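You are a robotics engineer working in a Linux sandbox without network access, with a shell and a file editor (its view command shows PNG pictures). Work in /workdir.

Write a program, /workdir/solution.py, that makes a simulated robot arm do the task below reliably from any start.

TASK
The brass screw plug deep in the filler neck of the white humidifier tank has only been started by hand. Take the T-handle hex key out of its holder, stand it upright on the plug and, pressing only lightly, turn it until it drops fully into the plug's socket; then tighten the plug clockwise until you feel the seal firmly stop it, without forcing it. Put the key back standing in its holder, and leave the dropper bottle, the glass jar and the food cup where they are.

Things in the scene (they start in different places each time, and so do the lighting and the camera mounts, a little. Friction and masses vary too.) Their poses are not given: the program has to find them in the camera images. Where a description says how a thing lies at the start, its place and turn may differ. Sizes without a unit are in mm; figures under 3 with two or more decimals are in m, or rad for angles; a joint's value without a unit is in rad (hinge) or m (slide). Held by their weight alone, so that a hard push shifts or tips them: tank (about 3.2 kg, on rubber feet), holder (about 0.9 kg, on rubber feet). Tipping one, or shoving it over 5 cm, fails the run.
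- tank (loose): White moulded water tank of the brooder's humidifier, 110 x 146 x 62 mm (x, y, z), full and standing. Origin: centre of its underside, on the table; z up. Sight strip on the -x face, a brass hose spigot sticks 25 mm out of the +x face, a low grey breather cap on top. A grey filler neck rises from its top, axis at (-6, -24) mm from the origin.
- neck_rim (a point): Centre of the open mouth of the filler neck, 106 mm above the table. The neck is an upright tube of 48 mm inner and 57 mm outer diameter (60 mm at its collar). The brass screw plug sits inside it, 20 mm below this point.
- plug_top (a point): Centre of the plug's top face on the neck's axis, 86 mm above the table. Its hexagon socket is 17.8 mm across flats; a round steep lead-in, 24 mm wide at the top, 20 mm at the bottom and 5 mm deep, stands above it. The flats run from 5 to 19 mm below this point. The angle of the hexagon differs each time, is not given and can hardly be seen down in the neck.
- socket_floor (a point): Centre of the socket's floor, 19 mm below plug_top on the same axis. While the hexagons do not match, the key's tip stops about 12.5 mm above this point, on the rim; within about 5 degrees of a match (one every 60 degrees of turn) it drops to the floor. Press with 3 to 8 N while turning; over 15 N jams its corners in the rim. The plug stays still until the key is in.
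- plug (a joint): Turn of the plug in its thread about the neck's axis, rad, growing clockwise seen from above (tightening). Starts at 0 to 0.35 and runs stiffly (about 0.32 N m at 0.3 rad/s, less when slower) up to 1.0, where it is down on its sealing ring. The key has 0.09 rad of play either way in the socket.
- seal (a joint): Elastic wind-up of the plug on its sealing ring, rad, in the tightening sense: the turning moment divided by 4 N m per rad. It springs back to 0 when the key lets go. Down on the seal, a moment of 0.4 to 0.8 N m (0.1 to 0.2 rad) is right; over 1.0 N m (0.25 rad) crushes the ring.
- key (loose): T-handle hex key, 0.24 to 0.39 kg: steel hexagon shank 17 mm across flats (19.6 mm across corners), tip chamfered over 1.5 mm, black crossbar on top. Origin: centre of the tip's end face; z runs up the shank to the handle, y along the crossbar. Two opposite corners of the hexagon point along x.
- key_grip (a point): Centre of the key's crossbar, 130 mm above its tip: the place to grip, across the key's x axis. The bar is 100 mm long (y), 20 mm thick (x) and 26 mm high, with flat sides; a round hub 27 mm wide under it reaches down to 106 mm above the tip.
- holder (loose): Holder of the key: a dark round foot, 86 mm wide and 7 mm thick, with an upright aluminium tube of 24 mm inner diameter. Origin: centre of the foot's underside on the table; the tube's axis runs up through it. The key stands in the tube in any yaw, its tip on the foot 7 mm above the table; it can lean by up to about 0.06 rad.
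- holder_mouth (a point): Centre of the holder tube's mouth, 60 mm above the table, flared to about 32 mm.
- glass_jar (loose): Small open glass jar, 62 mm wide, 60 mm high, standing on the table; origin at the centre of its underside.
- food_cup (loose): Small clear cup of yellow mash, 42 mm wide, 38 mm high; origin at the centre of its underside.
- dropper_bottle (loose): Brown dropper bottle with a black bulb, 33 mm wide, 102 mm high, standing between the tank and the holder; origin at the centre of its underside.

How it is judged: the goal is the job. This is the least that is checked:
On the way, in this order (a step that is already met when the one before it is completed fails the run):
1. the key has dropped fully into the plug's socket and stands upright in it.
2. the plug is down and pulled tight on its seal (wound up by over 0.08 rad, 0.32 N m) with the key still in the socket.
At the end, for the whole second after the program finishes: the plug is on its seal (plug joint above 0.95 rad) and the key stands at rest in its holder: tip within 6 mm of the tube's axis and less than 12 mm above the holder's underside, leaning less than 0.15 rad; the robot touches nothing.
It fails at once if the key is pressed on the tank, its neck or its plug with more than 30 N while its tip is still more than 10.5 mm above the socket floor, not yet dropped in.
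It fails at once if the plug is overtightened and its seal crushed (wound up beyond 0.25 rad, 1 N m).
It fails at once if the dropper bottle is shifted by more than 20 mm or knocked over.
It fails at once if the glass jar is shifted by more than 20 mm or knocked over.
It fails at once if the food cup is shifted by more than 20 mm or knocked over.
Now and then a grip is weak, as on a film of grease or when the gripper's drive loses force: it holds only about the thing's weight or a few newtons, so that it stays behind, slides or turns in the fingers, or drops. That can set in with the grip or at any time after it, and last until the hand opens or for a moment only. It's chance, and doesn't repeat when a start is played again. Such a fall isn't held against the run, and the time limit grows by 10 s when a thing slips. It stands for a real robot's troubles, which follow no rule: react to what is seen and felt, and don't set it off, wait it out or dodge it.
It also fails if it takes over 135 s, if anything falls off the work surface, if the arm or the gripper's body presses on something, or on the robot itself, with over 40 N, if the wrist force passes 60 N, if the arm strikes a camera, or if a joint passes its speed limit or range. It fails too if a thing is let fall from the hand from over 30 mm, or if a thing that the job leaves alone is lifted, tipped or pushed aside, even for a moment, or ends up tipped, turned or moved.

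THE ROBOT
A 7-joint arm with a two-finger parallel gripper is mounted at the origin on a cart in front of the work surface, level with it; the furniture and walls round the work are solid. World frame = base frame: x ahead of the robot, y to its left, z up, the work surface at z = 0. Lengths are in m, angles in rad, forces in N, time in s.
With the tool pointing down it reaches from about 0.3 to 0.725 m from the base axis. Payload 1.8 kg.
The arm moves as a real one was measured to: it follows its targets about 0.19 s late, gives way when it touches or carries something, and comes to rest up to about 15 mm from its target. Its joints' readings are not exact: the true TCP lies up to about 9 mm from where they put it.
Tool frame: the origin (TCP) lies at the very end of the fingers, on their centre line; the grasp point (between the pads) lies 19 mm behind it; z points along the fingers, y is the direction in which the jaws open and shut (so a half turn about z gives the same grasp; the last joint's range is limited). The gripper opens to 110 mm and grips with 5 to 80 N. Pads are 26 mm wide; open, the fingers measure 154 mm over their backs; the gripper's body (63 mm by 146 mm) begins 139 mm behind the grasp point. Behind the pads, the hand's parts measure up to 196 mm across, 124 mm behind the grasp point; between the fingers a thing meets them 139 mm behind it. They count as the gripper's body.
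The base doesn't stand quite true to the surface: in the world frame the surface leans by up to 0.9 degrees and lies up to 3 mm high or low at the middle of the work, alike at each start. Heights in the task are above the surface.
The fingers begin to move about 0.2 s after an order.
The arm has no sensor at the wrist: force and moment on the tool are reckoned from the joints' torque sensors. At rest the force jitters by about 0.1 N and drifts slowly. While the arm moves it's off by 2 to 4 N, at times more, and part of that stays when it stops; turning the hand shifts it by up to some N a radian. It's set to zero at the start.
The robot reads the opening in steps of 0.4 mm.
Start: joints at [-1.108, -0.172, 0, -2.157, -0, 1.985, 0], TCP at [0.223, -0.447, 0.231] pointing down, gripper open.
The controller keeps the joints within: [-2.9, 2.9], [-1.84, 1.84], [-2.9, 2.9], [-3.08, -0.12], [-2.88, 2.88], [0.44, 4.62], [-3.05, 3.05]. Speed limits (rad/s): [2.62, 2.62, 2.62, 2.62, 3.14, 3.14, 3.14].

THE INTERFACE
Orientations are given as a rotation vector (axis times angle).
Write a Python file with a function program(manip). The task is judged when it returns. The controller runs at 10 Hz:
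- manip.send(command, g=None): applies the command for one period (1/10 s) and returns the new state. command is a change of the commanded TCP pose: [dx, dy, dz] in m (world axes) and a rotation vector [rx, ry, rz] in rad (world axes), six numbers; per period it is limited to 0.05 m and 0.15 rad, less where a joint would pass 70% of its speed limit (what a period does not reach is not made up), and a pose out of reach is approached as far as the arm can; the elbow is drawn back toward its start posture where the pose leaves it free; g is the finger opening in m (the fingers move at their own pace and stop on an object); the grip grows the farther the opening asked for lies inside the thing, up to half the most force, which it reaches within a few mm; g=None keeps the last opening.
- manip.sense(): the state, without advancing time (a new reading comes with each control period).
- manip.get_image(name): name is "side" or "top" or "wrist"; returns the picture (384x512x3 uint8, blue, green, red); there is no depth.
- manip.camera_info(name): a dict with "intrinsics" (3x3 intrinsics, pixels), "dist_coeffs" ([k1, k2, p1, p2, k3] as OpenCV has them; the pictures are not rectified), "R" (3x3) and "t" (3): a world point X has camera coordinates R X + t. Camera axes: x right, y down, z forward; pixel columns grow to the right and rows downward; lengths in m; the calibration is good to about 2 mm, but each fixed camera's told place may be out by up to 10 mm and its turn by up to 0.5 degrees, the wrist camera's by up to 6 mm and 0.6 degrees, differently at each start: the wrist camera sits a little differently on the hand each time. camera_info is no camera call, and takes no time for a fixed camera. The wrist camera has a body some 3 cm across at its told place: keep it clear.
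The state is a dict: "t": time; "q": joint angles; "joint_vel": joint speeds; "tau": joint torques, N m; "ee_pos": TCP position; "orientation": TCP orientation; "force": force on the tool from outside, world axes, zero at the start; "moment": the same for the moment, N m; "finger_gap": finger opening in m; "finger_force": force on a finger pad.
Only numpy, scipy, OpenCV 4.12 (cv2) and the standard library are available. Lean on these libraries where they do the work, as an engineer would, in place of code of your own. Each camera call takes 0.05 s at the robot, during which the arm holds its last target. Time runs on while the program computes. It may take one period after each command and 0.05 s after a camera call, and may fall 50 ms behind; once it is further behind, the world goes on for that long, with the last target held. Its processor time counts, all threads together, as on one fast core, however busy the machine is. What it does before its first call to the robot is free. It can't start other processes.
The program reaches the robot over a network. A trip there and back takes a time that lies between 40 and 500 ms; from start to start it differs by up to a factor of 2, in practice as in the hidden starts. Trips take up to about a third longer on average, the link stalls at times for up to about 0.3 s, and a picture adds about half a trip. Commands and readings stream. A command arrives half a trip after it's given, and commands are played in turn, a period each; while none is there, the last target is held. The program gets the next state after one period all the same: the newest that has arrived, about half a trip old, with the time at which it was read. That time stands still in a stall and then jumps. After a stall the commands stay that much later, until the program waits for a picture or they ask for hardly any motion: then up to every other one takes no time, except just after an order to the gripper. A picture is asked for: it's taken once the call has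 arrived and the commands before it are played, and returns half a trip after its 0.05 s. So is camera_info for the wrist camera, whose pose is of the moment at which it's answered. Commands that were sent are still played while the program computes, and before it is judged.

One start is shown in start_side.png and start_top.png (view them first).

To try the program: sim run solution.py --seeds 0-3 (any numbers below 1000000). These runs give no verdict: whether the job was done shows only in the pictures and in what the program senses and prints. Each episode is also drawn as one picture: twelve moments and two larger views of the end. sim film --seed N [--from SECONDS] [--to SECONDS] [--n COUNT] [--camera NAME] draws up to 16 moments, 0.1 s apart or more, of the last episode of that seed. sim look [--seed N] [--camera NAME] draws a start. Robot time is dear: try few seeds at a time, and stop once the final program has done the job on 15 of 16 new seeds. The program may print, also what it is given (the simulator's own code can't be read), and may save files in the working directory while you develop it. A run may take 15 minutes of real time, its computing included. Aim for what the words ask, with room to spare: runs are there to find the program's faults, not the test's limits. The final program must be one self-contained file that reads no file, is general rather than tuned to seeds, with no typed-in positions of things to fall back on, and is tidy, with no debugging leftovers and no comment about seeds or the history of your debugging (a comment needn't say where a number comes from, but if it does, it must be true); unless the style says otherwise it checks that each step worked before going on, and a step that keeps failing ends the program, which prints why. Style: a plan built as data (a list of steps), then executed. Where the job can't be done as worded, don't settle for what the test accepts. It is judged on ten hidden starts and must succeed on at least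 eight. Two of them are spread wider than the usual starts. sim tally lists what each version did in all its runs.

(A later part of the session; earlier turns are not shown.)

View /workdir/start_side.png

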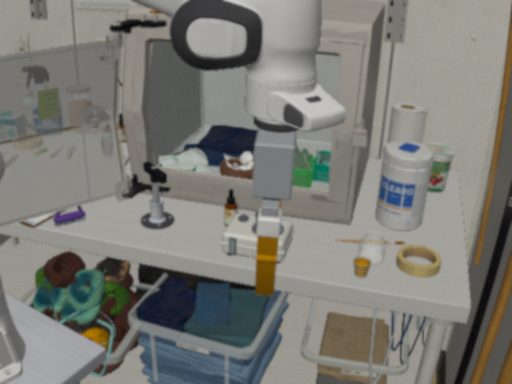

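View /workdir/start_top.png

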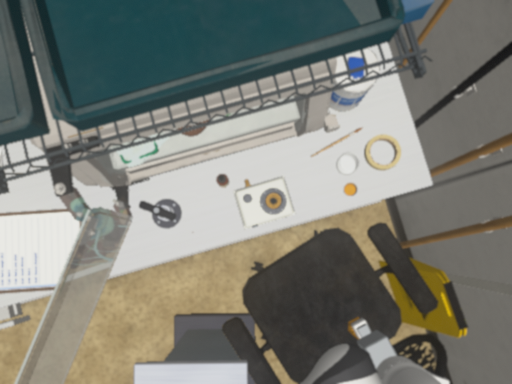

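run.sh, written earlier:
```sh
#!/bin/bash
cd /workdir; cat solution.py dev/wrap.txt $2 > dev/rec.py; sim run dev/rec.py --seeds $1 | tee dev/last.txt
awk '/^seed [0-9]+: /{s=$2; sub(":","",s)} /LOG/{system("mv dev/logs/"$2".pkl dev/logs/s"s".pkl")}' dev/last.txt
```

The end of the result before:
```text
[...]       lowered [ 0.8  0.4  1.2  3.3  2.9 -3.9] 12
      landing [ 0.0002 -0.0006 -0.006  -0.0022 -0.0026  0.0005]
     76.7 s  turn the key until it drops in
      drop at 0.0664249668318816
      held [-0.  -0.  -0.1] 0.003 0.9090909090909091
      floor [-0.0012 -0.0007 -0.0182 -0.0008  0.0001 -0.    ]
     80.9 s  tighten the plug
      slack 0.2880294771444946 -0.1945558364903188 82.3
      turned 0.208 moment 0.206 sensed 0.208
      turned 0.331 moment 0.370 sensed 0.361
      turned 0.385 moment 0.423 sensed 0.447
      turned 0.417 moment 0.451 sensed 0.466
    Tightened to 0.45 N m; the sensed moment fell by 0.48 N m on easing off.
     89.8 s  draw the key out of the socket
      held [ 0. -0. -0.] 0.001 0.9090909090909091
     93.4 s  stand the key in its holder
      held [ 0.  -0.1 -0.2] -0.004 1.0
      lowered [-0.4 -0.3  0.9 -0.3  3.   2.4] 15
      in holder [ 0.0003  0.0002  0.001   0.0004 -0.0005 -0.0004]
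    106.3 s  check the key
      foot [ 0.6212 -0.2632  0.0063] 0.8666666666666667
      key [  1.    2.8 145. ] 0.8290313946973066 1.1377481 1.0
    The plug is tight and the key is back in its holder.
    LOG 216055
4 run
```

```bash
cd /workdir && cat -n solution.py
```

```bash
cd /workdir && cat dev/run.sh dev/wrap.txt dev/lg.py; sim tally; ls dev/logs
```

```text
     1	"""Tighten the humidifier tank's screw plug with the T-handle hex key, then put the key back.
     2	
     3	The overhead camera finds the plug and the key roughly; the wrist camera, calibrated on the
     4	fingertips, measures them exactly. All motions are given for the key's frame: origin at its tip,
     5	z up the shank, x along the crossbar toward the wrist camera. The job is the list PLAN at the end.
     6	"""
     7	from collections import Counter, deque, namedtuple
     8	
     9	import cv2
    10	import numpy as np
    11	from scipy.optimize import least_squares
    12	from scipy.spatial.transform import RigidTransform, Rotation
    13	
    14	UP = np.array([0.0, 0.0, 1.0])
    15	PERIOD = 0.1
    16	
    17	# The things (m, rad). Radii and the bar's end are those of the outlines that show in the pictures.
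    18	PLUG_TOP, PLUG_RADIUS = 0.086, 0.0212
    19	RIM_DEPTH, FLOOR_DEPTH = 0.0065, 0.019      # of the key's tip below the plug's top
    20	FOOT_TOP, FOOT_RADIUS, TUBE_LENGTH = 0.007, 0.0423, 0.053
    21	KEY_LENGTH, CAP_RADIUS, BAR_END = 0.143, 0.00746, (-0.0485, 0.0, 0.140)
    22	HEX_PITCH, KEY_PLAY = np.pi / 3, 0.09
    23	KEY_WEIGHT = 3.1                            # N
    24	
    25	# The hand.
    26	PAD_HALF_WIDTH, FINGER_TAPER = 0.013, 0.556
    27	OPENING, GRIP_GAP = 0.05, 0.018             # the pads give a little on the crossbar
    28	FLANGE_TO_TIPS = 0.241
    29	GRIP_HEIGHT = 0.1225                        # fingertips above the key's tip, clear of its hub
    30	CARRY_HEIGHT = 0.126                        # key's tip above the table: over neck and bottle
    31	LOOK_RISE = 0.05                            # above the grip, for a picture of the standing key
    32	
    33	# The job.
    34	PRESS_FORCE = 5.0                           # N
    35	# Moments in N m. Not far above the one aimed at, the key's corners ride over the socket's flats.
    36	SEAL_MOMENT, ENOUGH_MOMENT, RUNNING_MOMENT = 0.5, 0.44, 0.33
    37	WIND_UP_STIFFNESS = 2.4                     # N m/rad: seal, key's corners and wrist in series
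    38	SEARCH_LEAD = 0.3                           # the key is stood on the plug this far before a match
    39	FREE_TURN = 0.8                             # within this turn the plug cannot reach its seal
    40	FULL_TURN = SEARCH_LEAD + 1.4               # the longest turn that the job can take
    41	# Where to aim beside the socket, along and across the bar, each time the tip has missed it.
    42	SEARCH_OFFSETS = ((0, 0), (0, 0), (0.004, 0), (-0.004, 0), (0, 0.004), (0, -0.004))
    43	
    44	# Fixed furniture as upright walls (start, end, top), the free side to the left of start -> end.
    45	WALLS = (((0.59, 0.149), (0.15, 0.328), 0.435),     # the brooder's open door
    46	         ((0.69, 0.160), (0.58, 0.150), 0.490),     # its hinges
    47	         ((0.82, -0.370), (0.67, 0.180), 0.500))    # the brooder's front
    48	# The hand as balls (x, y, z, radius) in the tool frame: body, camera and wrist.
    49	HAND = np.array([(x, y, z, 0.0) for x in (-0.032, 0.032) for y in (-0.073, 0.073) for z in (-0.158, -0.24)]
    50	                + [(0.066, 0.004, -0.22, 0.022), (0.045, 0.045, -0.27, 0.035), (0.0, 0.0, -0.29, 0.05)])
    51	CLEARANCE = 0.012
    52	
    53	GREY, BLUE, BRASS = np.full(3, 1 / 3), np.array([1.0, 0.0, 0.0]), np.array([-1.0, 0.0, 1.0])
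    54	
    55	
    56	class StepFailed(Exception):
    57	    """A step's check did not pass."""
    58	
    59	
    60	# ---------------------------------------------------------------- geometry
    61	
    62	def pose(position=(0.0, 0.0, 0.0), rotvec=(0.0, 0.0, 0.0)):
    63	    return RigidTransform.from_components(np.array(position, float), Rotation.from_rotvec(rotvec))
    64	
    65	
    66	def upright(position, yaw):
    67	    return pose(position, yaw * UP)
    68	
    69	
    70	def yaw_of(frame):
    71	    matrix = frame.as_matrix()
    72	    return np.arctan2(matrix[1, 0], matrix[0, 0])
    73	
    74	
    75	def wrap(angle, period=2 * np.pi):
    76	    return (angle + period / 2) % period - period / 2
    77	
    78	
    79	def offset(frame, base):
    80	    """Shift and turn, both in world axes, that take base to frame."""
    81	    return np.r_[frame.translation - base.translation, (frame.rotation * base.rotation.inv()).as_rotvec()]
    82	
    83	
    84	def moved(base, by):
    85	    return RigidTransform.from_components(base.translation + by[:3], Rotation.from_rotvec(by[3:]) * base.rotation)
    86	
    87	
    88	def raised(base, by):
    89	    return moved(base, np.r_[by * UP, 0, 0, 0])
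    90	
    91	
    92	def standing(tip, cap, yaw):
    93	    """The frame of a key with its tip and its cap at these places."""
    94	    lean, _ = Rotation.align_vectors(cap - tip, UP)
    95	    return RigidTransform.from_components(tip, lean * Rotation.from_rotvec(yaw * UP))
    96	
    97	
    98	def nominal_grip(tilt):
    99	    """The key's frame in the tool frame, for a hand that leans by tilt toward the camera's side."""
   100	    fingertips = (-0.009 * np.sin(tilt), 0.0, GRIP_HEIGHT + 0.009 * np.tan(tilt))
   101	    return (pose(fingertips, (0.0, tilt, 0.0)) * pose(rotvec=(np.pi, 0.0, 0.0))).inv()
   102	
   103	
   104	def clearance(tip, yaws, tilt):
   105	    """Least distance from hand and forearm to the furniture, for each yaw of the key at tip."""
   106	    yaws = np.atleast_1d(yaws)
   107	    turns = Rotation.from_rotvec(np.outer(yaws, UP)).as_matrix()
   108	    balls = tip + np.einsum("yij,bj->ybi", turns, nominal_grip(tilt).inv().apply(HAND[:, :3]))
   109	    wrist = tip + turns @ nominal_grip(tilt).inv().apply(-0.348 * UP)
   110	    outward = wrist * [1, 1, 0] / np.linalg.norm(wrist[:, :2], axis=1, keepdims=True)
   111	    forearm = wrist - 0.088 * outward + 0.082 * np.cross(UP, outward)
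   112	    balls, radii = np.concatenate([balls, forearm[:, None]], axis=1), np.r_[HAND[:, 3], 0.05]
   113	    least = np.full(len(yaws), np.inf)
   114	    for start, end, top in WALLS:
   115	        along = np.subtract(end, start)
   116	        length = np.linalg.norm(along)
   117	        u, v = np.moveaxis((balls[..., :2] - start) @ np.array([along, (-along[1], along[0])]).T / length, -1, 0)
   118	        beyond = np.hypot(u - np.clip(u, 0, length), np.maximum(balls[..., 2] - top, 0))
   119	        distance = np.where(beyond > 0, np.hypot(beyond, np.maximum(v, 0)), v)
   120	        least = np.minimum(least, (distance - radii).min(1))
   121	    # The last joint stands at about the arm's azimuth less the yaw.
   122	    return np.where(np.abs(np.arctan2(tip[1], tip[0]) - yaws) < 2.85, least, -np.inf)
   123	
   124	
   125	# ---------------------------------------------------------------- seeing
   126	
   127	class View:
   128	    """A picture and the pose of the camera that took it."""
   129	
   130	    def __init__(self, image, lens, camera):
   131	        self.image, self.lens, self.camera = image.astype(np.float32), lens, camera
   132	        self.inward = camera.inv().as_matrix()[:3]
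   133	
   134	    def seen_from(self, frame):
   135	        return View(self.image, self.lens, frame.inv() * self.camera)
   136	
   137	    def project(self, points):
   138	        local = np.reshape(points, (-1, 3)) @ self.inward[:, :3].T + self.inward[:, 3]
   139	        pixels, _ = cv2.projectPoints(local, np.zeros(3), np.zeros(3), *self.lens)
   140	        return pixels[:, 0]
   141	
   142	    def flat(self, centre, half, pitch):
   143	        """The picture laid on the level plane through centre, and the place of each cell."""
   144	        steps = np.arange(-round(half / pitch), round(half / pitch) + 1) * pitch
   145	        x, y = np.meshgrid(steps, steps)
   146	        cells = centre + np.dstack([x, y, 0 * x])
   147	        pixels = self.project(cells).reshape(*x.shape, 2).astype(np.float32)
   148	        return cv2.remap(self.image, pixels, None, cv2.INTER_LINEAR, borderMode=cv2.BORDER_REPLICATE), cells
   149	
   150	    def fit(self, outline, colour, spread, reaches=(4, 2.5, 2.5)):
   151	        """Fit outline(x) -> (points, tangents) to edges that have more of the colour on their right.
   152	
   153	        spread is the expected size of x. Returns x and the share of the points that lie on an edge.
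   154	        """
   155	        spread = np.array(spread)
   156	        x = np.zeros(len(spread))
   157	        for reach in reaches:
   158	            points, tangents = outline(x)
   159	            pixels = self.project(points)
   160	            across = (self.project(points + 1e-4 * tangents) - pixels)[:, ::-1] * [-1, 1]
   161	            across /= np.linalg.norm(across, axis=1, keepdims=True)
   162	            steps = np.arange(-reach, reach + 0.01, 0.25)
   163	            lines = (pixels[:, None] + steps[:, None] * across[:, None]).astype(np.float32)
   164	            rise = np.diff(cv2.remap(self.image, lines, None, cv2.INTER_CUBIC) @ colour, axis=1)
   165	            weight = np.maximum(rise - 0.4 * rise.max(1, keepdims=True), 0) + 1e-9
   166	            edge = pixels + across * (weight @ (steps[1:] - 0.125) / weight.sum(1))[:, None]
   167	            seen = rise.max(1) > 1.5
   168	
   169	            def misses(x):
   170	                return ((self.project(outline(x)[0]) - edge) * across).sum(1)[seen]
   171	
   172	            x = least_squares(lambda x: np.r_[misses(x), 0.3 * x / spread], x, x_scale=spread,
   173	                              loss="cauchy", f_scale=0.15 * reach, max_nfev=10).x
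   174	        return x, np.sum(np.abs(misses(x)) < 0.6) / len(seen)
   175	
   176	    def fit_circle(self, centre, radius, colour):
   177	        """Centre of a level circle with more of the colour outside it, and the share of it seen."""
   178	        angle = np.linspace(0, 2 * np.pi, 60, endpoint=False)
   179	        spokes = np.c_[np.cos(angle), np.sin(angle), 0 * angle]
   180	        shift, share = self.fit(lambda x: (centre + x + radius * spokes, np.cross(UP, spokes)),
   181	                                colour, (0.005, 0.005, 0.01))
   182	        return centre + shift, share
   183	
   184	
   185	def ring_mean(plane, inner, outer, pitch):
   186	    steps = np.arange(-int(outer / pitch), int(outer / pitch) + 1) * pitch
   187	    radius = np.hypot(*np.meshgrid(steps, steps))
   188	    ring = ((radius >= inner) & (radius <= outer)).astype(np.float32)
   189	    return cv2.filter2D(plane, -1, ring / ring.sum())
   190	
   191	
   192	def best_cell(score, cells):
   193	    return cells.reshape(-1, 3)[score.argmax()], score.max()
   194	
   195	
   196	def spot_plug(view, centre, half, pitch):
   197	    """A brass ring with a dark middle, in a grey neck, on the white tank."""
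   198	    flat, cells = view.flat(centre, half, pitch)
   199	    flat = np.log(flat + 8)
   200	    red, brass, grey = flat[..., 2], flat[..., 2] - flat[..., 0], flat.mean(2)
   201	    return best_cell(np.minimum.reduce([
   202	        ring_mean(brass, 0.012, 0.020, pitch) - ring_mean(brass, 0.027, 0.036, pitch),
   203	        ring_mean(red, 0.013, 0.020, pitch) - ring_mean(red, 0.0, 0.007, pitch),
   204	        ring_mean(grey, 0.040, 0.047, pitch) - ring_mean(grey, 0.025, 0.034, pitch)]), cells)
   205	
   206	
   207	def spot_foot(view, centre, half, pitch, avoid):
   208	    """The holder's foot, away from the point avoid: darker than the table most of the way round."""
   209	    flat, cells = view.flat(centre, half, pitch)
   210	    grey = np.log(flat.mean(2) + 8)
   211	
   212	    def at(radius, angle):
   213	        shift = np.float32([[1, 0, -radius * np.cos(angle) / pitch], [0, 1, -radius * np.sin(angle) / pitch]])
   214	        return cv2.warpAffine(grey, shift, grey.shape, borderMode=cv2.BORDER_REPLICATE)
   215	
   216	    rises = [at(FOOT_RADIUS + 2 * pitch, a) - at(FOOT_RADIUS - 1.5 * pitch, a) for a in np.arange(16) * np.pi / 8]
   217	    score = np.sort(np.clip(rises, -0.5, 0.6), axis=0)[2:12].mean(0)
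   218	    score[np.linalg.norm((cells - avoid)[..., :2], axis=2) < 0.07] = -1
   219	    return best_cell(score, cells)
   220	
   221	
   222	def spot_bar(view, centre, pitch):
   223	    """The key's black crossbar near centre: its middle, its yaw (either way round), its contrast."""
   224	    flat, cells = view.flat(centre, 0.084, pitch)
   225	    grey = np.log(flat.mean(2) + 8)
   226	    n = round(0.06 / pitch)
   227	    x, y = np.meshgrid(*[np.arange(-n, n + 1) * pitch] * 2)
   228	    found = []
   229	    for yaw in np.radians(np.arange(0, 180, 2.5)):
   230	        along, across = np.abs(x * np.cos(yaw) + y * np.sin(yaw)), np.abs(y * np.cos(yaw) - x * np.sin(yaw))
   231	        bar = (along > 0.010) & (along < 0.049) & (across < 0.009)
   232	        round_it = (along > 0.015) & (along < 0.057) & (across < 0.018) & ((along > 0.052) | (across > 0.012))
   233	        mask = (round_it / round_it.sum() - bar / bar.sum()).astype(np.float32)
   234	        middle, score = best_cell(cv2.matchTemplate(grey, mask, cv2.TM_CCORR), cells[n:-n, n:-n])
   235	        found.append((middle, yaw, score))
   236	    return max(found, key=lambda entry: entry[2])
   237	
   238	
   239	def find_cap(view, centre, half):
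   240	    """The bright cap in the middle of the crossbar's top: its centre and the share of it seen."""
   241	    flat, cells = view.flat(centre, half + 0.012, 0.001)
   242	    grey = np.log(flat.mean(2) + 8)
   243	    score = ring_mean(grey, 0.0, 0.006, 0.001) - ring_mean(grey, 0.0085, 0.0105, 0.001)
   244	    guess, _ = best_cell(score[12:-12, 12:-12], cells[12:-12, 12:-12])
   245	    return view.fit_circle(guess, CAP_RADIUS, -GREY)
   246	
   247	
   248	def find_standing_key(view, base):
   249	    """The cap's place and the bar's yaw of a key that stands at base, or None."""
   250	    middle, yaw, contrast = spot_bar(view, base + (KEY_LENGTH - 0.008) * UP, 0.0015)
   251	    cap, share = find_cap(view, middle + 0.008 * UP, 0.008)
   252	    rise = base[2] + KEY_LENGTH - cap[2]
   253	    print("  key", np.round(1000 * (cap - base), 1), yaw, contrast, share)
   254	    if contrast < 0.15 or share < 0.7 or abs(rise) > 0.007:
   255	        return None
   256	    sight = cap - view.camera.translation
   257	    return cap + sight * rise / sight[2], yaw
   258	
   259	
   260	def find_held_key(view):
   261	    """The held key's frame, from its cap and the far end of its bar, in the frame where it was."""
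   262	    cap, share = find_cap(view, KEY_LENGTH * UP, 0.014)
   263	    if share < 0.7:
   264	        return None
   265	    end = np.array(BAR_END) + np.outer(np.linspace(-0.0045, 0.0045, 11), (0, 1, 0))
   266	
   267	    def frame(lean):
   268	        return pose((cap[0], 0.0, cap[2]), (0.0, lean, 0.0)) * pose(-KEY_LENGTH * UP)
   269	
   270	    (lean,), share = view.fit(lambda x: (frame(x[0]).apply(end), np.tile((0, -1, 0), (len(end), 1))),
   271	                              GREY, (0.1,), (10, 4, 2.5))
   272	    print("  held", np.round(1000 * (cap - KEY_LENGTH * UP), 1), round(lean, 3), share)
< truncated lines 273-607 >
...m.goal = raised(arm.goal, arm.key.translation[2] - arm.goal.translation[2])
   608	        arm.set_load(0.0)
   609	        arm.rise_to(arm.goal.translation[2] + 0.035)
   610	        arm.set_grip(nominal_grip(self.tilt))
   611	
   612	    def carry_over(self, place, yaw):
   613	        arm = self.arm
   614	        arm.preset(arm.ACROSS)
   615	        arm.move(upright((*place[:2], self.carry_height()), yaw))
   616	        arm.wait(2)
   617	        self.check_grip()
   618	
   619	    def see_key_in_holder(self):
   620	        view = self.look_from(upright(self.foot + LOOK_RISE * UP, self.bar_yaw))
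   621	        guess, _ = spot_foot(view, self.foot, 0.085, 0.0015, self.plug)
   622	        foot, share = view.fit_circle(guess, FOOT_RADIUS, GREY)
   623	        print("  foot", foot, share)
   624	        if share < 0.45:
   625	            raise StepFailed("the wrist camera does not show the holder")
   626	        self.foot = foot
   627	        return find_standing_key(view, foot)
   628	
   629	    # ---- the steps
   630	
   631	    def survey(self):
   632	        view = View(self.manip.get_image("top"), *self.camera("top"))
   633	        middle, half = np.array([0.55, -0.1, 0.0]), 0.38    # the part of the table within reach
   634	        self.plug, plug_score = spot_plug(view, middle + PLUG_TOP * UP, half, 0.003)
   635	        self.foot, foot_score = spot_foot(view, middle + FOOT_TOP * UP, half, 0.003, self.plug)
   636	        _, self.bar_yaw, bar_score = spot_bar(view, self.foot + (KEY_LENGTH - 0.005) * UP, 0.002)
   637	        print("  survey", self.plug, self.foot, self.bar_yaw, plug_score, foot_score, bar_score)
   638	        if plug_score < 0.15 or foot_score < 0.25 or bar_score < 0.2:
   639	            raise StepFailed("the overhead camera does not show the plug, the holder and the key")
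   640	        self.choose_posture()
   641	        self.arm.set_grip(nominal_grip(self.tilt))
   642	        self.arm.tick(opening=OPENING)
   643	
   644	    def inspect_plug(self):
   645	        low, high = self.yaw_range
   646	        yaw = np.clip(self.bar_yaw + FULL_TURN / 2, low + FULL_TURN / 2, high - FULL_TURN / 2)
   647	        view = self.look_from(upright(self.plug - 0.005 * UP, yaw), speed=0.35)
   648	        guess, _ = spot_plug(view, self.plug, 0.07, 0.001)
   649	        plug, share = view.fit_circle(guess, PLUG_RADIUS, -BRASS)
   650	        print("  plug", plug, share)
   651	        if share < 0.6 or abs(plug[2] - PLUG_TOP) > 0.02:
   652	            raise StepFailed("the wrist camera does not show the plug clearly")
   653	        self.plug, self.match_yaw = plug, socket_yaw(view, plug)
   654	
   655	    def grip_key_in_holder(self):
   656	        key = self.see_key_in_holder()
   657	        if key is None:
   658	            raise StepFailed("the key does not stand in its holder")
   659	        cap, yaw = key
   660	        self.bar_yaw, _ = self.roomier_end(self.foot, yaw, self.tilt, self.bar_yaw)
   661	        # An upright key stands somewhere under its cap; a leaning one has its tip at the far wall.
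   662	        aside = (cap - self.foot) * [1, 1, 0]
   663	        tip = self.foot + aside * np.interp(np.linalg.norm(aside), (0.004, 0.009, 0.015), (0.5, 0.0, -0.18))
   664	        self.grip(tip, cap, self.bar_yaw)
   665	
   666	    def lift_key_from_holder(self):
   667	        arm = self.arm
   668	        arm.preset(arm.RISING)
   669	        arm.move(upright(self.foot + 0.03 * UP, self.bar_yaw), speed=0.06)
   670	        arm.wait(2)
   671	        self.check_grip()
   672	        if self.slipped:
   673	            raise StepFailed("the grip is weak")
   674	        arm.rise_to(self.carry_height(), speed=0.15)
   675	        arm.wait(2)
   676	
   677	    def stand_key_on_plug(self):
   678	        arm, yaw = self.arm, self.start_yaw()
   679	        self.carry_over(self.plug, yaw)
   680	        beside = SEARCH_OFFSETS[self.misses % len(SEARCH_OFFSETS)]
   681	        if arm.lower(upright(self.plug, yaw) * pose((*beside, 0.003)), 0.0012, run_in=0.014) > 0.003:
   682	            raise StepFailed("the key does not come to rest over the socket")
   683	        arm.zero_force()
   684	        for _ in range(30):
   685	            if self.depth() > 0.001 or arm.push > 2.0:
   686	                break
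   687	            arm.press(PRESS_FORCE, arm.GUIDED)
   688	        arm.press_home(PRESS_FORCE, arm.TILT)
   689	        print("  landing", offset(arm.key, upright(self.plug, yaw)))
   690	        if self.depth() < RIM_DEPTH / 2:
   691	            self.misses += 1
   692	            raise StepFailed("the key's tip missed the socket's lead-in")
   693	
   694	    def turn_key_into_socket(self):
   695	        arm = self.arm
   696	        start = yaw_of(arm.goal)
   697	        for _ in range(4):
   698	            if self.depth() < RIM_DEPTH + 0.004:
   699	                rim = self.depth()
   700	                while self.depth() < rim + 0.002:
   701	                    if start - yaw_of(arm.goal) > HEX_PITCH + SEARCH_LEAD or yaw_of(arm.goal) < self.yaw_range[0]:
   702	                        self.misses += 1
   703	                        raise StepFailed("the key did not drop into the socket")
   704	                    arm.turn(0.14 * PERIOD * arm.fresh)
   705	                    arm.press(PRESS_FORCE, arm.TILT)
   706	                print("  drop at", wrap(yaw_of(arm.key) - self.match_yaw, HEX_PITCH))
   707	            else:
   708	                for way in (1, -1, -1, 1):      # rock it to free its corners
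   709	                    for _ in range(4):
   710	                        arm.turn(way * KEY_PLAY / 4)
   711	                        arm.press(PRESS_FORCE + 2)
   712	            arm.press_home(PRESS_FORCE)
   713	            self.check_grip()
   714	            print("  floor", offset(arm.key, upright(self.plug, yaw_of(arm.key))))
   715	            if self.depth() > FLOOR_DEPTH - 0.003:
   716	                return
   717	        raise StepFailed("the key sticks before the socket's floor")
   718	
   719	    def tighten_plug(self):
   720	        """Run the plug down, then go on in steps that are each too short to overshoot the moment."""
   721	        arm = self.arm
   722	        arm.turn(-0.04)
   723	        arm.wait(3)
   724	        slack = arm.turn_and_feel(0.05)
   725	        start = middle = yaw_of(arm.goal)       # middle: the yaw in the middle of the key's play
   726	        moment = 0.0
   727	        print("  slack", slack, arm.twist(), arm.state["t"])
   728	        try:
   729	            while moment < ENOUGH_MOMENT:
   730	                turned, room = start - yaw_of(arm.goal), yaw_of(arm.goal) - self.yaw_range[0]
   731	                if self.slipped:
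   732	                    raise StepFailed("the grip is weak")
   733	                if room < 0.02:
   734	                    raise StepFailed("the hand has no room to turn on")
   735	                if turned > FULL_TURN:
   736	                    raise StepFailed("the seal does not stop the plug")
   737	                step = min(room, max(FREE_TURN - self.turned - turned, (SEAL_MOMENT - moment) / WIND_UP_STIFFNESS))
   738	                before, moment = moment, arm.turn_and_feel(step) - slack
   739	                print(f"  turned {turned + step:.3f} moment {moment:.3f} sensed {arm.twist():.3f}")
   740	                if before < RUNNING_MOMENT:
   741	                    middle = min(start, yaw_of(arm.goal) + moment / WIND_UP_STIFFNESS + 1.5 * KEY_PLAY)
   742	                elif moment > RUNNING_MOMENT + 0.04 and moment - before < 0.25 * step * WIND_UP_STIFFNESS:
   743	                    break                       # the corners give way: more would be forcing it
   744	        finally:
   745	            tight = arm.twist()
   746	            arm.turn_and_feel(yaw_of(arm.goal) - middle - 0.02, speed=0.6)
   747	            self.match_yaw, self.turned = middle, self.turned + start - middle
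   748	        spring_back = tight - arm.twist()
   749	        print(f"Tightened to {moment:.2f} N m; the sensed moment fell by {spring_back:.2f} N m on easing off.")
   750	        if spring_back < 0.25:
   751	            raise StepFailed("the seal does not spring back")
   752	        self.sealed = True
   753	
   754	    def pull_up(self, depth, speed):
   755	        """Draw the key up to this depth, gently; if it binds, rock it to free its corners."""
   756	        arm, rocked = self.arm, 0
   757	        for _ in range(70):
   758	            if self.depth() < depth:
   759	                arm.turn(wrap(yaw_of(arm.goal) - yaw_of(arm.key)) * (rocked > 0))
   760	                return
   761	            if arm.push < -KEY_WEIGHT - 6.0:
   762	                arm.turn(-0.02 * np.cos(rocked * np.pi / 20))
   763	                rocked += 1
   764	            arm.shift(speed * PERIOD * arm.fresh * (arm.push > -KEY_WEIGHT - 9.0))
   765	            arm.tick()
   766	        raise StepFailed("the key sticks in the socket")
   767	
   768	    def draw_key_from_socket(self):
   769	        arm = self.arm
   770	        arm.preset(arm.RISING)
   771	        pressing = max(arm.key.translation[2] - arm.goal.translation[2], 0.0)
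   772	        arm.rest_force = arm.recent("force") - 0.7 * pressing * arm.STIFFNESS * UP
   773	        arm.shift(pressing)
   774	        self.pull_up(self.depth() - 0.002, 0.01)
   775	        arm.wait(2)
   776	        self.check_grip()
   777	        if self.slipped:
   778	            raise StepFailed("the grip is weak")
   779	        self.pull_up(RIM_DEPTH, 0.025)
   780	        arm.rise_to(self.carry_height())
   781	        arm.wait(3)
   782	
   783	    def stand_key_in_holder(self):
   784	        arm = self.arm
   785	        if not self.is_near(self.foot) or arm.key.translation[2] > self.foot[2] + TUBE_LENGTH:
   786	            self.carry_over(self.foot, self.bar_yaw)
   787	            arm.lower(upright(self.foot + (TUBE_LENGTH + 0.004) * UP, self.bar_yaw), 0.003, run_in=0.012)
   788	            arm.zero_force()
   789	        else:
   790	            arm.preset(arm.SINKING)
   791	            arm.zero_force()
   792	        for _ in range(60):
   793	            height = arm.key.translation[2] - self.foot[2]
   794	            if height < 0.016:
   795	                break
   796	            arm.press(KEY_WEIGHT + 2, arm.GUIDED, gain=2.0)
   797	        arm.press_home(KEY_WEIGHT + 0.5, arm.GUIDED)
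   798	        print("  in holder", offset(arm.key, upright(self.foot, self.bar_yaw)))
   799	        if arm.key.translation[2] - self.foot[2] > 0.02:
   800	            raise StepFailed("the key does not go down into the holder")
   801	        self.release()
   802	
   803	    def check_key_in_holder(self):
   804	        key = self.see_key_in_holder()
   805	        if key is None:
   806	            raise StepFailed("the key does not stand in its holder")
   807	        if np.linalg.norm((key[0] - self.foot)[:2]) > 0.012 and self.arm.state["t"] < 105:
   808	            self.grip_key_in_holder()
   809	            self.lift_key_from_holder()
   810	            raise StepFailed("the key leans in its holder")
   811	
   812	    # ---- after a failed step
   813	
   814	    def recover(self):
   815	        """Bring the key back under control; returns the step to go on from."""
   816	        arm = self.arm
   817	        in_socket = self.is_near(self.plug) and self.depth() > RIM_DEPTH + 0.002
   818	        if self.holding and not self.slipped:
   819	            if in_socket:
   820	                self.draw_key_from_socket()
   821	            arm.rise_to(self.carry_height())
   822	            arm.wait(3)
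   823	            return Job.stand_key_in_holder if self.sealed else Job.stand_key_on_plug
   824	        if self.holding and not in_socket:
   825	            if not self.is_near(self.foot):
   826	                arm.rise_to(self.carry_height())
   827	                arm.wait(3)
   828	            self.stand_key_in_holder()
   829	        else:
   830	            if self.holding:
   831	                arm.preset(arm.SINKING)
   832	                arm.press_home(KEY_WEIGHT)
   833	            self.release()
   834	        if self.is_near(self.plug):
   835	            floor, yaw = self.plug - FLOOR_DEPTH * UP, yaw_of(arm.goal)
   836	            key = find_standing_key(self.look_from(upright(floor + LOOK_RISE * UP, yaw)), floor)
   837	            if key is not None:
   838	                cap, yaw = key[0], self.roomier_end(floor, key[1], self.tilt, yaw)[0]
   839	                self.grip(floor, cap, yaw)
   840	                arm.rest_force = arm.recent("force") - KEY_WEIGHT * UP
   841	                arm.press_home(PRESS_FORCE)
   842	                return Job.draw_key_from_socket if self.sealed else Job.tighten_plug
   843	        return Job.check_key_in_holder if self.sealed else Job.grip_key_in_holder
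   844	
   845	
   846	Step = namedtuple("Step", "name action tries recovery")
   847	
   848	PLAN = [
   849	    Step("find the tank and the holder", Job.survey, 3, None),
   850	    Step("measure the plug", Job.inspect_plug, 3, None),
   851	    Step("grip the key", Job.grip_key_in_holder, 4, Job.recover),
   852	    Step("lift the key out of its holder", Job.lift_key_from_holder, 4, Job.recover),
   853	    Step("stand the key on the plug", Job.stand_key_on_plug, 6, Job.recover),
   854	    Step("turn the key until it drops in", Job.turn_key_into_socket, 4, Job.recover),
   855	    Step("tighten the plug", Job.tighten_plug, 4, Job.recover),
   856	    Step("draw the key out of the socket", Job.draw_key_from_socket, 4, Job.recover),
   857	    Step("stand the key in its holder", Job.stand_key_in_holder, 4, Job.recover),
   858	    Step("check the key", Job.check_key_in_holder, 3, Job.recover),
   859	]
   860	
   861	
   862	def program(manip):
   863	    np.set_printoptions(precision=4, suppress=True, linewidth=200)
   864	    job, failures = Job(manip), Counter()
   865	    index, recovering = 0, False
   866	    while index < len(PLAN):
   867	        step = PLAN[index]
   868	        try:
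   869	            if recovering:
   870	                index, recovering = [other.action for other in PLAN].index(step.recovery(job)), False
   871	            else:
   872	                print(f"{job.arm.state['t']:5.1f} s  {step.name}")
   873	                step.action(job)
   874	                index += 1
   875	        except StepFailed as failure:
   876	            failures[step.name] += 1
   877	            print(f"Could not {step.name}: {failure}.")
   878	            if failures[step.name] >= step.tries:
   879	                print(f"Giving up after {step.tries} tries.")
   880	                return
   881	            recovering = step.recovery is not None
   882	    print("The plug is tight and the key is back in its holder.")
```

```text
#!/bin/bash
cd /workdir; cat solution.py dev/wrap.txt $2 > dev/rec.py; sim run dev/rec.py --seeds $1 | tee dev/last.txt
awk '/^seed [0-9]+: /{s=$2; sub(":","",s)} /LOG/{system("mv dev/logs/"$2".pkl dev/logs/s"s".pkl")}' dev/last.txt

# ---- dev recorder
import pickle as _pk, os as _os, traceback as _tb, builtins as _bi
_prog = program
class _Rec:
    def __init__(s, m): s.m=m; s.log=[]; s.ims=[]; s.cams={}; s.job=None
    def send(s, c, g=None):
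        st=s.m.send(c,g); a=s.job.arm if s.job else None
        s.log.append(dict(st,c=np.array(c),g=g,tag=s.tag,goal=a.goal.as_matrix(),grip=a.grip.as_matrix(),trim=a.trim.copy(),f0=a.rest_force.copy())); return st
    def sense(s): return s.m.sense()
    def get_image(s,n):
        im=s.m.get_image(n); s.ims.append((s.tag,n,im,dict(s.cams.get(n,{}),mount=s.job.mount.as_matrix(),grip=s.job.arm.grip.as_matrix()),s.m.sense())); return im
    def camera_info(s,n): s.cams[n]=s.m.camera_info(n); return s.cams[n]
def program(m):
    r=_Rec(m); r.tag=''
    init=Job.__init__
    def _init(job,mm): init(job,mm); r.job=job
    Job.__init__=_init
    def _print(*a,**k):
        if isinstance(a[0],str) and ' s  ' in a[0]: r.tag=a[0].split(' s  ')[1]
        if isinstance(a[0],str) and a[0].startswith('Could not'): r.tag='recover'; a=a+('%.1f'%m.sense()['t'],)
        _bi.print(*a,**k)
    globals()['print']=_print
    try: _prog(r)
    except Exception: print(_tb.format_exc())
    finally:
        k='%d'%(abs(r.cams['top']['t'][0])*1e6)
        _pk.dump((r.log,r.ims,r.job.plug,r.job.foot),open('/workdir/dev/logs/%s.pkl'%k,'wb')); print('LOG',k)
import sys,pickle; sys.path.insert(0,'/workdir')
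from solution import *
np.set_printoptions(precision=1,suppress=True,linewidth=250,floatmode='fixed')
log,ims,plug,foot=pickle.load(open(f'/workdir/dev/logs/s{sys.argv[1]}.pkl','rb'))
a,b=float(sys.argv[2]),float(sys.argv[3]); n=int(sys.argv[4]) if len(sys.argv)>4 else 1
for l in [l for l in log if a<=l['t']<=b][::n]:
    k=pose(l['ee_pos'],l['orientation'])*RigidTransform.from_matrix(l['grip']); g=RigidTransform.from_matrix(l['goal'])
    f=lambda v,m='%5.1f':' '.join(m%x for x in v)
    e=offset(k,g)*1e3
    print(l['tag'][:9],'%.2f'%l['t'],'|',f(k.translation*1e3),'%.3f'%yaw_of(k),'|e',f(e[:3]),f(e[3:],'%4.0f'),'|tr',f(l['trim']*1e3,'%3.0f'),'|F',f(l['force']-l['f0'],'%4.1f'),'|M',f(l['moment'],'%5.2f'),'|%.1f %.0f'%(l['finger_gap']*1e3,l['finger_force']))
version 1, dev/probe0.py: 1 runs, on seeds 0; peak wrist force 0 N, highest fall 0 mm, largest shift of a thing to be left alone 0 mm
version 2, dev/probe1.py: 1 runs, on seeds 2; peak wrist force 1 N, highest fall 0 mm, largest shift of a thing to be left alone 0 mm
version 3, dev/probe2.py: 1 runs, on seeds 2; peak wrist force 10 N, highest fall 0 mm, largest shift of a thing to be left alone 0 mm
version 4, dev/rec.py: 1 runs, on seeds 2; peak wrist force 4 N, highest fall 0 mm, largest shift of a thing to be left alone 0 mm
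version 5, dev/rec.py: 1 runs, on seeds 2; peak wrist force 10 N, highest fall 0 mm, largest shift of a thing to be left alone 0 mm
version 6, dev/rec.py: 2 runs, on seeds 0-1; peak wrist force 21 N, highest fall 0 mm, largest shift of a thing to be left alone 0 mm
version 7, dev/rec.py: 2 runs, on seeds 0-1; peak wrist force 15 N, highest fall 0 mm, largest shift of a thing to be left alone 0 mm
version 8, dev/rec.py: 4 runs, on seeds 3-6; peak wrist force 6 N, highest fall 0 mm, largest shift of a thing to be left alone 0 mm
The program as it stands hasn't run.
s0.pkl
s1.pkl
s2.pkl
s3.pkl
s4.pkl
s5.pkl
s6.pkl
```

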